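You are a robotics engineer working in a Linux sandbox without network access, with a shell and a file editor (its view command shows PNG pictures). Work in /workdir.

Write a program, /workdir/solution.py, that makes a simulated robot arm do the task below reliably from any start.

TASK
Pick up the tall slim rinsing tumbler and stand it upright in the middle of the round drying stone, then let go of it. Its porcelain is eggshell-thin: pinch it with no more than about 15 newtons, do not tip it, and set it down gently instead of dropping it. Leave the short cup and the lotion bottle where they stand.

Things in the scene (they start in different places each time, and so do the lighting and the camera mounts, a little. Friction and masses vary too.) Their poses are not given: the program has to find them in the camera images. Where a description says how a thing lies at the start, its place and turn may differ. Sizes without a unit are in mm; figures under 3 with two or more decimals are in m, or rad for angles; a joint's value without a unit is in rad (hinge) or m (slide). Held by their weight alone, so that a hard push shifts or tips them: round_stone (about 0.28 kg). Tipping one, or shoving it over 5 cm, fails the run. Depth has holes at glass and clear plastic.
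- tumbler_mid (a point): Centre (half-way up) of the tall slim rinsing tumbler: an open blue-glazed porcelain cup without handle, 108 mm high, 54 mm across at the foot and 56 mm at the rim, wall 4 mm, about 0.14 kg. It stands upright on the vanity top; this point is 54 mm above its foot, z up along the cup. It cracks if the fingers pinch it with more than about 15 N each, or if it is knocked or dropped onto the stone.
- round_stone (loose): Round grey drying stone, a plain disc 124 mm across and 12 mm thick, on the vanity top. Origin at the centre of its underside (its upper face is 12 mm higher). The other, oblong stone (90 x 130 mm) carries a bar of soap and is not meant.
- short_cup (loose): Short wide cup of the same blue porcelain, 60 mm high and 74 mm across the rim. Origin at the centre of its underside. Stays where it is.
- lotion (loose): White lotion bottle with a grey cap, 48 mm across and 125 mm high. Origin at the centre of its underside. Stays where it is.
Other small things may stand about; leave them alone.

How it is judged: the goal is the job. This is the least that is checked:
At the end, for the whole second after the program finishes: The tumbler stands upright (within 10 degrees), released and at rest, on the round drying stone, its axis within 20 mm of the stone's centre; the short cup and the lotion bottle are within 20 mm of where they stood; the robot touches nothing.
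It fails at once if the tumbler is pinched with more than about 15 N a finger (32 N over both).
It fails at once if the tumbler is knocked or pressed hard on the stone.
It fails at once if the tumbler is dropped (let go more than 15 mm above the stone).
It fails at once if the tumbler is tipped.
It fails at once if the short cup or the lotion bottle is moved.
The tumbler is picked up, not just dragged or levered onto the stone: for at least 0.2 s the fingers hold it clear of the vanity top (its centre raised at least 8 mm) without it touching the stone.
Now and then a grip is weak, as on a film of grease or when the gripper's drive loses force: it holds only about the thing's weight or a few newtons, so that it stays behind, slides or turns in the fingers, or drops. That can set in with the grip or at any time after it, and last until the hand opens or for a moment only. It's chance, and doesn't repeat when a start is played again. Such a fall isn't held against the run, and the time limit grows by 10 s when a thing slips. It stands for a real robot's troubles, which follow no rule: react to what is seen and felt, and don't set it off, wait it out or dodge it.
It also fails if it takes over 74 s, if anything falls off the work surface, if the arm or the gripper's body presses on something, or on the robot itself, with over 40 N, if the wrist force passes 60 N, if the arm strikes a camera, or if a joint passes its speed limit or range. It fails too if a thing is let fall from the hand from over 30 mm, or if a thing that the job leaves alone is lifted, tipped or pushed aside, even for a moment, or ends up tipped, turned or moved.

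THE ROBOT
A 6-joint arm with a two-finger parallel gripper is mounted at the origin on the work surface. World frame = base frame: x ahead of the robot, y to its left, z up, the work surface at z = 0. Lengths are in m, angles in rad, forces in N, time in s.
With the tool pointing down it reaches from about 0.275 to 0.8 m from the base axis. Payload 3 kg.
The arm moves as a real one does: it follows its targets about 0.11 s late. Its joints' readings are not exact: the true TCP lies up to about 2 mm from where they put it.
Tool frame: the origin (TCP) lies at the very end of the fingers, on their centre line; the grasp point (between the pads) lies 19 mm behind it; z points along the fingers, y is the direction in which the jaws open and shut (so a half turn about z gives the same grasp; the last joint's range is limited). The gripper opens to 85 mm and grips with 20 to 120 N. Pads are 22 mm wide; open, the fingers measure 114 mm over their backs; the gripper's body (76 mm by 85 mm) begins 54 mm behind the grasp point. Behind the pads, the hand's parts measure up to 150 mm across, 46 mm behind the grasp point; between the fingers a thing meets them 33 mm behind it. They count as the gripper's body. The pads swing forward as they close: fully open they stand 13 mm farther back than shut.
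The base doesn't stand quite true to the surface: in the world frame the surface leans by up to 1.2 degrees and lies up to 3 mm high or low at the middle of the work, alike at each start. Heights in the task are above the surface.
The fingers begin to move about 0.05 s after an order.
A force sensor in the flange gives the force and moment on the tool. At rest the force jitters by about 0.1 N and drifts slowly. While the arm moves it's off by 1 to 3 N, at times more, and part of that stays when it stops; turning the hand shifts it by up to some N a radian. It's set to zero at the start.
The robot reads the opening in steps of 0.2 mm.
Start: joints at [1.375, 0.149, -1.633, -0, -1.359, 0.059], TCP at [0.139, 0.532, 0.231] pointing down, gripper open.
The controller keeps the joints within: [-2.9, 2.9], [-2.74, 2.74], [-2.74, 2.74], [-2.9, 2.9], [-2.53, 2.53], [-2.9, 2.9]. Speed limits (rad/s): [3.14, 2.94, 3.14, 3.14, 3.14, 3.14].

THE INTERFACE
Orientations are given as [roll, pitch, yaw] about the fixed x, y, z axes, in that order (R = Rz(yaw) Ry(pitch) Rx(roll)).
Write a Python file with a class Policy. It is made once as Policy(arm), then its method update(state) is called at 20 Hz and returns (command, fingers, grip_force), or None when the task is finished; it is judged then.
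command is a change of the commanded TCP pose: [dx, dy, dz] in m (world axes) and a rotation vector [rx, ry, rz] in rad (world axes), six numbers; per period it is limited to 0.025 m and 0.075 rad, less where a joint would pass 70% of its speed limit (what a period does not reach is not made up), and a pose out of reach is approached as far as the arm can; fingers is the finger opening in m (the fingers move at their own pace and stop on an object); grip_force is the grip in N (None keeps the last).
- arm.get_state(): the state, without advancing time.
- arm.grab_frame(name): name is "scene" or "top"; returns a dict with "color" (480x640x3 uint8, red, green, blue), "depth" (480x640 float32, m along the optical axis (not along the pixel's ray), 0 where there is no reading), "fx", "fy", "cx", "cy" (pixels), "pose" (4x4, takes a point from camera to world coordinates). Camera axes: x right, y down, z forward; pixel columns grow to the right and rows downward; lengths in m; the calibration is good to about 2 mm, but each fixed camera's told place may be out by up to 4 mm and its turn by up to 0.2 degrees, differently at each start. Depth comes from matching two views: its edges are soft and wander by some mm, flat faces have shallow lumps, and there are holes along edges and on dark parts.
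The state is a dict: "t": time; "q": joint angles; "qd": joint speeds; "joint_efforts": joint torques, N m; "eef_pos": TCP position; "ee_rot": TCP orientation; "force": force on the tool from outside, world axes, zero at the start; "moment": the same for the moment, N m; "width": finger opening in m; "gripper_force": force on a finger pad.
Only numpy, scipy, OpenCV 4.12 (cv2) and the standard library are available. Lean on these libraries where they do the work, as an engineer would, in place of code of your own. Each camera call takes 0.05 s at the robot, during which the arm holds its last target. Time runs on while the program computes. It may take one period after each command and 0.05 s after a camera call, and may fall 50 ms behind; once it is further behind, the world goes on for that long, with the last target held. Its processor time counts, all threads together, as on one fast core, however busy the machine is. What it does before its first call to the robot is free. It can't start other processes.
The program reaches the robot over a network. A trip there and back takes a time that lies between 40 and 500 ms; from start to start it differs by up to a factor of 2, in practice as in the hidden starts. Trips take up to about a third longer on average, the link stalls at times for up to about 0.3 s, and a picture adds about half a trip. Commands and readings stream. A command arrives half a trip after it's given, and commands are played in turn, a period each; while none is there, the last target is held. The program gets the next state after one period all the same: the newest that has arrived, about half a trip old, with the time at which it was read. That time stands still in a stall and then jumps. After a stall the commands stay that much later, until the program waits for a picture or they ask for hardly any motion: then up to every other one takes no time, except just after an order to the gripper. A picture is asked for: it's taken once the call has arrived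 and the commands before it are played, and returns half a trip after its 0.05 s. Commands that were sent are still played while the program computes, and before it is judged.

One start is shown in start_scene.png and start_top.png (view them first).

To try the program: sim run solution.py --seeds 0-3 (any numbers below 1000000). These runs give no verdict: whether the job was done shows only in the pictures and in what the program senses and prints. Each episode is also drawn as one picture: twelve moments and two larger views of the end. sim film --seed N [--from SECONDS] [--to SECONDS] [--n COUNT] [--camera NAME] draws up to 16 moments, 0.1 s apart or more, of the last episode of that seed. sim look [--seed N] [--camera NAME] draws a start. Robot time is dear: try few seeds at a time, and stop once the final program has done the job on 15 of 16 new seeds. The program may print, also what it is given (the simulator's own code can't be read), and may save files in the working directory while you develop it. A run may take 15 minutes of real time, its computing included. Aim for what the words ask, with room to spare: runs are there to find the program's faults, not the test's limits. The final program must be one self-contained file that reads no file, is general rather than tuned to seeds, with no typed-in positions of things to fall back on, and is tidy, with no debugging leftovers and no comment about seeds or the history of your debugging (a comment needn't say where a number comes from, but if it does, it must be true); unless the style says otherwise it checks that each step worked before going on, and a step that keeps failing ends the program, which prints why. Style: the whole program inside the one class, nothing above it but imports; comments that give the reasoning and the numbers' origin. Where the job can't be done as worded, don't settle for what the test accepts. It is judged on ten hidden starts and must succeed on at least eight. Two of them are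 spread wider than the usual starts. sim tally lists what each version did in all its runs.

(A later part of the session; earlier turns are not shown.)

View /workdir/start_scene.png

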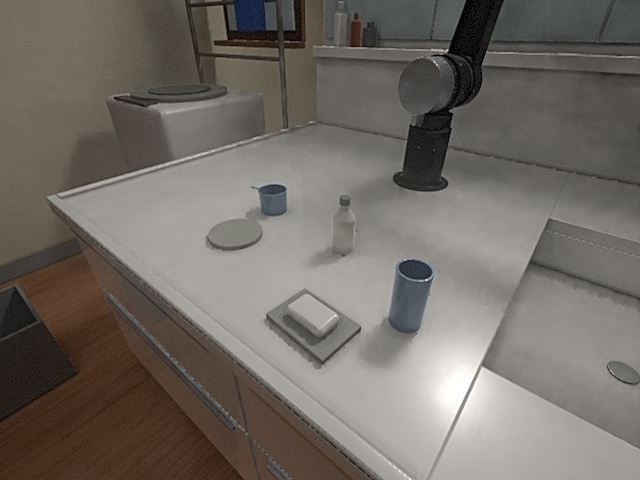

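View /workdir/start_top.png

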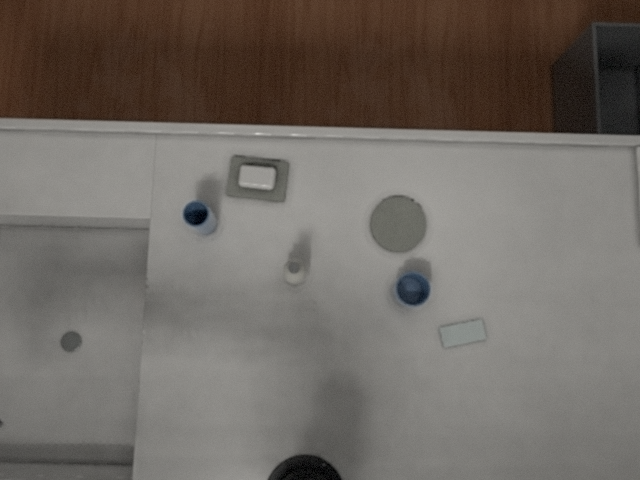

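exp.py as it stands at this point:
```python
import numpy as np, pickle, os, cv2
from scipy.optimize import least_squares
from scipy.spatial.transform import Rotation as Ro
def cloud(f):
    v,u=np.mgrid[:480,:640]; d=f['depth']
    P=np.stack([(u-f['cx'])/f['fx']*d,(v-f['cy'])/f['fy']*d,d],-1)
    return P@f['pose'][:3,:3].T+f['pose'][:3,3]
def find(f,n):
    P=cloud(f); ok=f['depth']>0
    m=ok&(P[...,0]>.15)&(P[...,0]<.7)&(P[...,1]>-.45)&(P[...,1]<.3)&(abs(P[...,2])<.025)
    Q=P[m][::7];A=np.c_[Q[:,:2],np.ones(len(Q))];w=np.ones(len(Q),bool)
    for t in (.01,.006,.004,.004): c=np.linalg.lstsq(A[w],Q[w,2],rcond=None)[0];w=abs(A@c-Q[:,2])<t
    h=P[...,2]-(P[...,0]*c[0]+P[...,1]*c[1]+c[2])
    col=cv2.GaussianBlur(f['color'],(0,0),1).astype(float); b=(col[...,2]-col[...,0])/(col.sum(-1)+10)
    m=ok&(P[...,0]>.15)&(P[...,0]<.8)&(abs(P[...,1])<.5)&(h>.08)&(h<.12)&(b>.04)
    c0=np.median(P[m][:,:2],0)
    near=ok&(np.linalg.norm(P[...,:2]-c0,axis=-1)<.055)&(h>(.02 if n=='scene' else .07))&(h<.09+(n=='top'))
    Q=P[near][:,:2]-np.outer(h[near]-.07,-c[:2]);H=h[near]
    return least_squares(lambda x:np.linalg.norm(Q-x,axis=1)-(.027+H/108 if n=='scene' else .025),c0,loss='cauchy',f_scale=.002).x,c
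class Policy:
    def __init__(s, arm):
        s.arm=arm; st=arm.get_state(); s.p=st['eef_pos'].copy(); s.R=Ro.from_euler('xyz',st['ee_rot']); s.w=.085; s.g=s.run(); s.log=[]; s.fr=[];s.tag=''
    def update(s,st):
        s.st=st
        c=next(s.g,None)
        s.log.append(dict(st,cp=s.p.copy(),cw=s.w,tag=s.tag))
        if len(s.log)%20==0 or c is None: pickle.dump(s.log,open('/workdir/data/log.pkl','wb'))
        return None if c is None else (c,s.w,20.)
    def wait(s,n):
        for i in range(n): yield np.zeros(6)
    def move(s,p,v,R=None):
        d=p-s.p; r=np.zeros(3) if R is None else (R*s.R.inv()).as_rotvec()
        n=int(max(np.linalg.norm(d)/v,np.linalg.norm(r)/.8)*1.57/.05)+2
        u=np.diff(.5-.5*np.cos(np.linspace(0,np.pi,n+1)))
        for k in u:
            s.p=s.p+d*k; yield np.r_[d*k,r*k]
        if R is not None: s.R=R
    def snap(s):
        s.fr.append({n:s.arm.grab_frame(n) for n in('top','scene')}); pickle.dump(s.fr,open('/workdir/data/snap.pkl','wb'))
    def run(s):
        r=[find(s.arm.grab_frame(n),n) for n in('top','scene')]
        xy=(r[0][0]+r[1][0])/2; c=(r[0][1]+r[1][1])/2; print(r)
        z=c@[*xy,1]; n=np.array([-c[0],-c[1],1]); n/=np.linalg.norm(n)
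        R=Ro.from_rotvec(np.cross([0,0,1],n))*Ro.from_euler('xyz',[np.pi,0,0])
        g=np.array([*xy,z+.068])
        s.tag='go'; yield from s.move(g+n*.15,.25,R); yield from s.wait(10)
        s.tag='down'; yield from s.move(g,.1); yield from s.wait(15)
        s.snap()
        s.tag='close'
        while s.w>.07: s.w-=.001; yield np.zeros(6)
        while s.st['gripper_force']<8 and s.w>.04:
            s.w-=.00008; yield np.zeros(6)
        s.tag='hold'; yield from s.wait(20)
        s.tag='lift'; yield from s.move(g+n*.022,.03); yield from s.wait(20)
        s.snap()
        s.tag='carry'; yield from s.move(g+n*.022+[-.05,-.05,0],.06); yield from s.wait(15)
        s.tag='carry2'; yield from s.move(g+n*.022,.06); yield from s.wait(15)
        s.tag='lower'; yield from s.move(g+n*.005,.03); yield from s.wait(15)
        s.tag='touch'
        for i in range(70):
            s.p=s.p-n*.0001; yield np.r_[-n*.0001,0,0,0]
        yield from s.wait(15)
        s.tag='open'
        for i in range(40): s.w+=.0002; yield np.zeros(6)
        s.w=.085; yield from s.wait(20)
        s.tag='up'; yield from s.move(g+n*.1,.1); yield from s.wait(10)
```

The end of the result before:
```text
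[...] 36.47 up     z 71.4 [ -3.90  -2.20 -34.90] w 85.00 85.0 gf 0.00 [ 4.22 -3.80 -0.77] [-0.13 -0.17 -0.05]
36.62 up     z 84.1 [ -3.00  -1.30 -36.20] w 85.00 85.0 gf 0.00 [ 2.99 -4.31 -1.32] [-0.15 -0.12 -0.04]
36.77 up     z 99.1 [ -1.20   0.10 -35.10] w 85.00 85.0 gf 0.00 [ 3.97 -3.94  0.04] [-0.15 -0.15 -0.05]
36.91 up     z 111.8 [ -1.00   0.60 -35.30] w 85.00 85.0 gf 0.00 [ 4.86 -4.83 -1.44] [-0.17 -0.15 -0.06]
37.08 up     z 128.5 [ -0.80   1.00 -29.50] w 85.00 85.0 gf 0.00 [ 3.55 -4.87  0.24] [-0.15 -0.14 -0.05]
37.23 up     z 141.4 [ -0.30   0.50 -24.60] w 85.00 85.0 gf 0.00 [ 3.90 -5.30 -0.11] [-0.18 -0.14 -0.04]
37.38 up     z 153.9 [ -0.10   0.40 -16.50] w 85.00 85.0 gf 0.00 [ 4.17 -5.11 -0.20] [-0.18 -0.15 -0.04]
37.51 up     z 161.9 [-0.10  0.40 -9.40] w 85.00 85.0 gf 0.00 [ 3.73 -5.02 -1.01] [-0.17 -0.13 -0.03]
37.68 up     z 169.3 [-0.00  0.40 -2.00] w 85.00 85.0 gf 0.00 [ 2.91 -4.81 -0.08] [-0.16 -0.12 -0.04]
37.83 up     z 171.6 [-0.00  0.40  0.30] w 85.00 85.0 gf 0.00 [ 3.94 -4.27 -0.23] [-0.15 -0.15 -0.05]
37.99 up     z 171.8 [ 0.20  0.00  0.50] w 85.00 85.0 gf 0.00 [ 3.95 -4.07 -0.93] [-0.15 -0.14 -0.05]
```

```bash
cd /workdir; python3 - <<'E'
s=open('exp.py').read()
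i=s.index("        s.snap()\n        s.tag='close'")
s=s[:i]+'''        jaw=R.apply([0,1,0])
        def rest(k=4):
            yield from s.wait(k); s.arm.grab_frame('top'); s.st=s.arm.get_state()
        def show(t): print(t,'t %.2f cw %.2f w %.2f gf %.2f'%(s.st['t'],s.w*1e3,s.st['width']*1e3,s.st['gripper_force']),s.st['force'].round(2),s.st['moment'].round(3),((s.st['eef_pos']-g)*1e3).round(1))
        s.w=.074; yield from rest(6); m0=s.st['moment']; show('pre')
        s.tag='close'
        while s.w>.0585 and s.st['gripper_force']<.05:
            s.w-=.0003; yield np.zeros(6)
        w1=s.st['width']; show('touch')
        yield from rest(); show('touch')
        if s.st['gripper_force']>.05:
            side=np.sign((s.st['moment']-m0)@np.cross(-n,jaw))
            g=g-side*jaw*(w1-.0568)/2
            print(side,w1)
            yield from s.move(g,.01); yield from rest(10); show('centred')
        s.w=min(s.w,.0585)
        s.tag='step'
        while s.st['gripper_force']<5 and s.w>.055:
            s.w-=.0002; yield from rest(); show('step')
        W=s.w
        for dz in (-.005,.006,.012,.018,0):
            s.w=.059; yield from rest(); yield from s.move(g+n*dz,.03); yield from rest(14)
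            s.w=W+.0005; yield from rest(); s.w=W; yield from rest(); show('dz %.3f'%dz)
        s.tag='lift'; yield from s.move(g+n*.022,.03); yield from rest(20); show('lifted'); s.snap()
        for k in range(9):
            s.w+=.00005; yield from rest(); show('loosen')
        s.snap()
        s.w=W; yield from rest(); show('again')
        s.w=.085; yield from s.wait(20)
        s.tag='up'; yield from s.move(g+n*.1,.1); yield from s.wait(10)
'''
open('exp2.py','w').write(s)
E
sim run exp2.py --seeds 3
```

```text
seed 3: ran (49.57 s)
  peaks (forces smoothed over 0.04 s; joint_speed as a share of its limit): {'wrist_N': 0.84, 'joint_speed': 0.23}
  printed:
    [(array([ 0.45950678, -0.23152793]), array([-0.01701026,  0.00682513,  0.01182097])), (array([ 0.46219351, -0.23051419]), array([-0.01425053,  0.00712915,  0.00511556]))]
    pre t 10.07 cw 74.00 w 74.03 gf 0.00 [ 0.23 -1.26 -0.58] [-0.018 -0.014 -0.007] [0.1 0.2 0.6]
    touch t 12.67 cw 58.40 w 59.71 gf 0.00 [-0.26 -1.24 -0.8 ] [-0.018  0.    -0.009] [0.1 0.2 0.6]
    touch t 13.18 cw 58.40 w 58.40 gf 0.00 [-0.07 -1.3  -0.79] [-0.019 -0.004 -0.012] [0.1 0.2 0.6]
    step t 13.65 cw 58.20 w 58.22 gf 0.00 [ 0.1  -1.   -1.12] [-0.016 -0.002 -0.025] [0.1 0.2 0.6]
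    step t 14.13 cw 58.00 w 58.03 gf 0.00 [-0.16 -1.17 -1.05] [-0.016  0.003 -0.017] [0.1 0.2 0.6]
    step t 14.62 cw 57.80 w 57.85 gf 0.09 [ 0.   -1.25 -0.77] [-0.051  0.003 -0.009] [0.1 0.2 0.6]
    step t 15.07 cw 57.60 w 57.66 gf 0.24 [-0.26 -1.94 -0.55] [-0.1    0.007 -0.005] [0.1 0.1 0.6]
    step t 15.55 cw 57.40 w 57.47 gf 0.21 [-0.19 -1.72 -0.69] [-0.093  0.01  -0.017] [0.1 0.1 0.6]
    step t 16.05 cw 57.20 w 57.29 gf 0.22 [-0.03 -2.02 -0.41] [-0.109  0.009  0.006] [0.1 0.2 0.6]
    step t 16.53 cw 57.00 w 56.92 gf 0.22 [-0.2  -2.02 -0.29] [-0.116  0.012 -0.002] [0.1 0.1 0.6]
    step t 17.02 cw 56.80 w 56.73 gf 0.22 [-0.14 -2.14 -0.47] [-0.113  0.009 -0.005] [0.1 0.1 0.6]
    step t 17.53 cw 56.60 w 56.54 gf 0.22 [-0.55 -2.13 -0.18] [-0.108  0.014 -0.011] [0.1 0.1 0.6]
    step t 18.00 cw 56.40 w 56.36 gf 0.22 [-0.3  -1.84 -0.27] [-0.103  0.001 -0.003] [0.1 0.1 0.6]
    step t 18.48 cw 56.20 w 56.17 gf 0.22 [-0.1  -1.97 -0.29] [-0.108  0.004 -0.003] [0.1 0.1 0.6]
    step t 18.97 cw 56.00 w 55.99 gf 0.22 [-0.08 -1.73 -0.08] [-0.106 -0.001 -0.014] [0.1 0.1 0.6]
    step t 19.43 cw 55.80 w 55.80 gf 0.22 [-0.12 -2.25  0.22] [-0.11   0.013 -0.016] [0.1 0.1 0.6]
    step t 19.92 cw 55.60 w 55.61 gf 0.23 [-0.08 -1.99  0.21] [-0.101  0.017 -0.012] [0.1 0.1 0.6]
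    step t 20.41 cw 55.40 w 55.43 gf 0.22 [-0.27 -1.71  0.39] [-0.098  0.013 -0.017] [0.1 0.1 0.6]
    step t 20.89 cw 55.20 w 55.24 gf 0.22 [-0.42 -2.15  0.31] [-0.104  0.013 -0.009] [0.1 0.1 0.6]
    step t 21.38 cw 55.00 w 55.06 gf 0.23 [-0.46 -2.28  0.42] [-0.11   0.015 -0.006] [0.1 0.1 0.6]
    step t 21.87 cw 54.80 w 54.87 gf 0.31 [-0.55 -2.18  0.33] [-0.096  0.014 -0.006] [0.1 0.1 0.6]
    dz -0.005 t 24.61 cw 54.80 w 54.87 gf 0.27 [ 0.7  -1.55  0.01] [-0.087 -0.005 -0.009] [-0.2  0.3 -4.7]
    dz 0.006 t 27.68 cw 54.80 w 54.87 gf 0.33 [-0.17 -0.54 -1.29] [ 0.083 -0.007 -0.013] [0.1 0.2 6.5]
    dz 0.012 t 30.50 cw 54.80 w 54.87 gf 0.22 [ 0.53 -0.9  -0.93] [ 0.057 -0.013 -0.015] [ 0.4  0.  12.9]
    dz 0.018 t 33.38 cw 54.80 w 54.87 gf 0.15 [ 0.11 -1.81 -0.87] [-0.062  0.015 -0.009] [ 0.3  0.1 18.5]
    dz 0.000 t 36.80 cw 54.80 w 54.87 gf 0.20 [-0.01 -2.23  0.03] [-0.095  0.009 -0.025] [0.1 0.2 0.6]
    lifted t 39.34 cw 54.80 w 54.87 gf 0.15 [ 0.65 -2.09 -1.34] [ 0.013 -0.011 -0.018] [ 0.4  0.  22.5]
    loosen t 40.37 cw 54.85 w 54.87 gf 0.15 [ 0.01 -2.16 -1.2 ] [ 0.016 -0.002 -0.021] [ 0.4  0.  22.5]
    loosen t 40.84 cw 54.90 w 54.87 gf 0.14 [ 0.43 -2.29 -1.21] [ 0.012  0.003 -0.02 ] [ 0.4  0.  22.5]
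    loosen t 41.34 cw 54.95 w 54.87 gf 0.15 [ 0.31 -2.54 -1.13] [ 0.016 -0.001 -0.017] [ 0.4  0.  22.5]
    loosen t 41.85 cw 55.00 w 55.06 gf 0.14 [ 0.38 -2.36 -1.18] [ 0.008  0.    -0.013] [ 0.4  0.  22.5]
    loosen t 42.35 cw 55.05 w 55.06 gf 0.14 [ 0.24 -2.15 -1.44] [ 0.024 -0.008 -0.021] [ 0.4  0.  22.5]
    loosen t 42.83 cw 55.10 w 55.06 gf 0.14 [ 0.08 -2.24 -1.27] [ 0.017 -0.007 -0.024] [ 0.4  0.  22.5]
    loosen t 43.28 cw 55.15 w 55.06 gf 0.15 [ 0.19 -2.26 -1.14] [ 0.008 -0.    -0.031] [ 0.4  0.  22.5]
    loosen t 43.77 cw 55.20 w 55.24 gf 0.14 [ 0.21 -2.19 -1.31] [ 0.009  0.006 -0.023] [ 0.4  0.  22.5]
    loosen t 44.28 cw 55.25 w 55.24 gf 0.15 [ 0.23 -2.31 -1.48] [ 0.018  0.003 -0.02 ] [ 0.4  0.  22.5]
    again t 45.30 cw 54.80 w 54.87 gf 0.09 [ 0.27 -2.3  -1.29] [ 0.003 -0.005 -0.027] [ 0.4  0.  22.5]
seed 3 drawn, picture: /workdir/pics/film_8_3.png
1 run
```

View /workdir/pics/film_8_3.png

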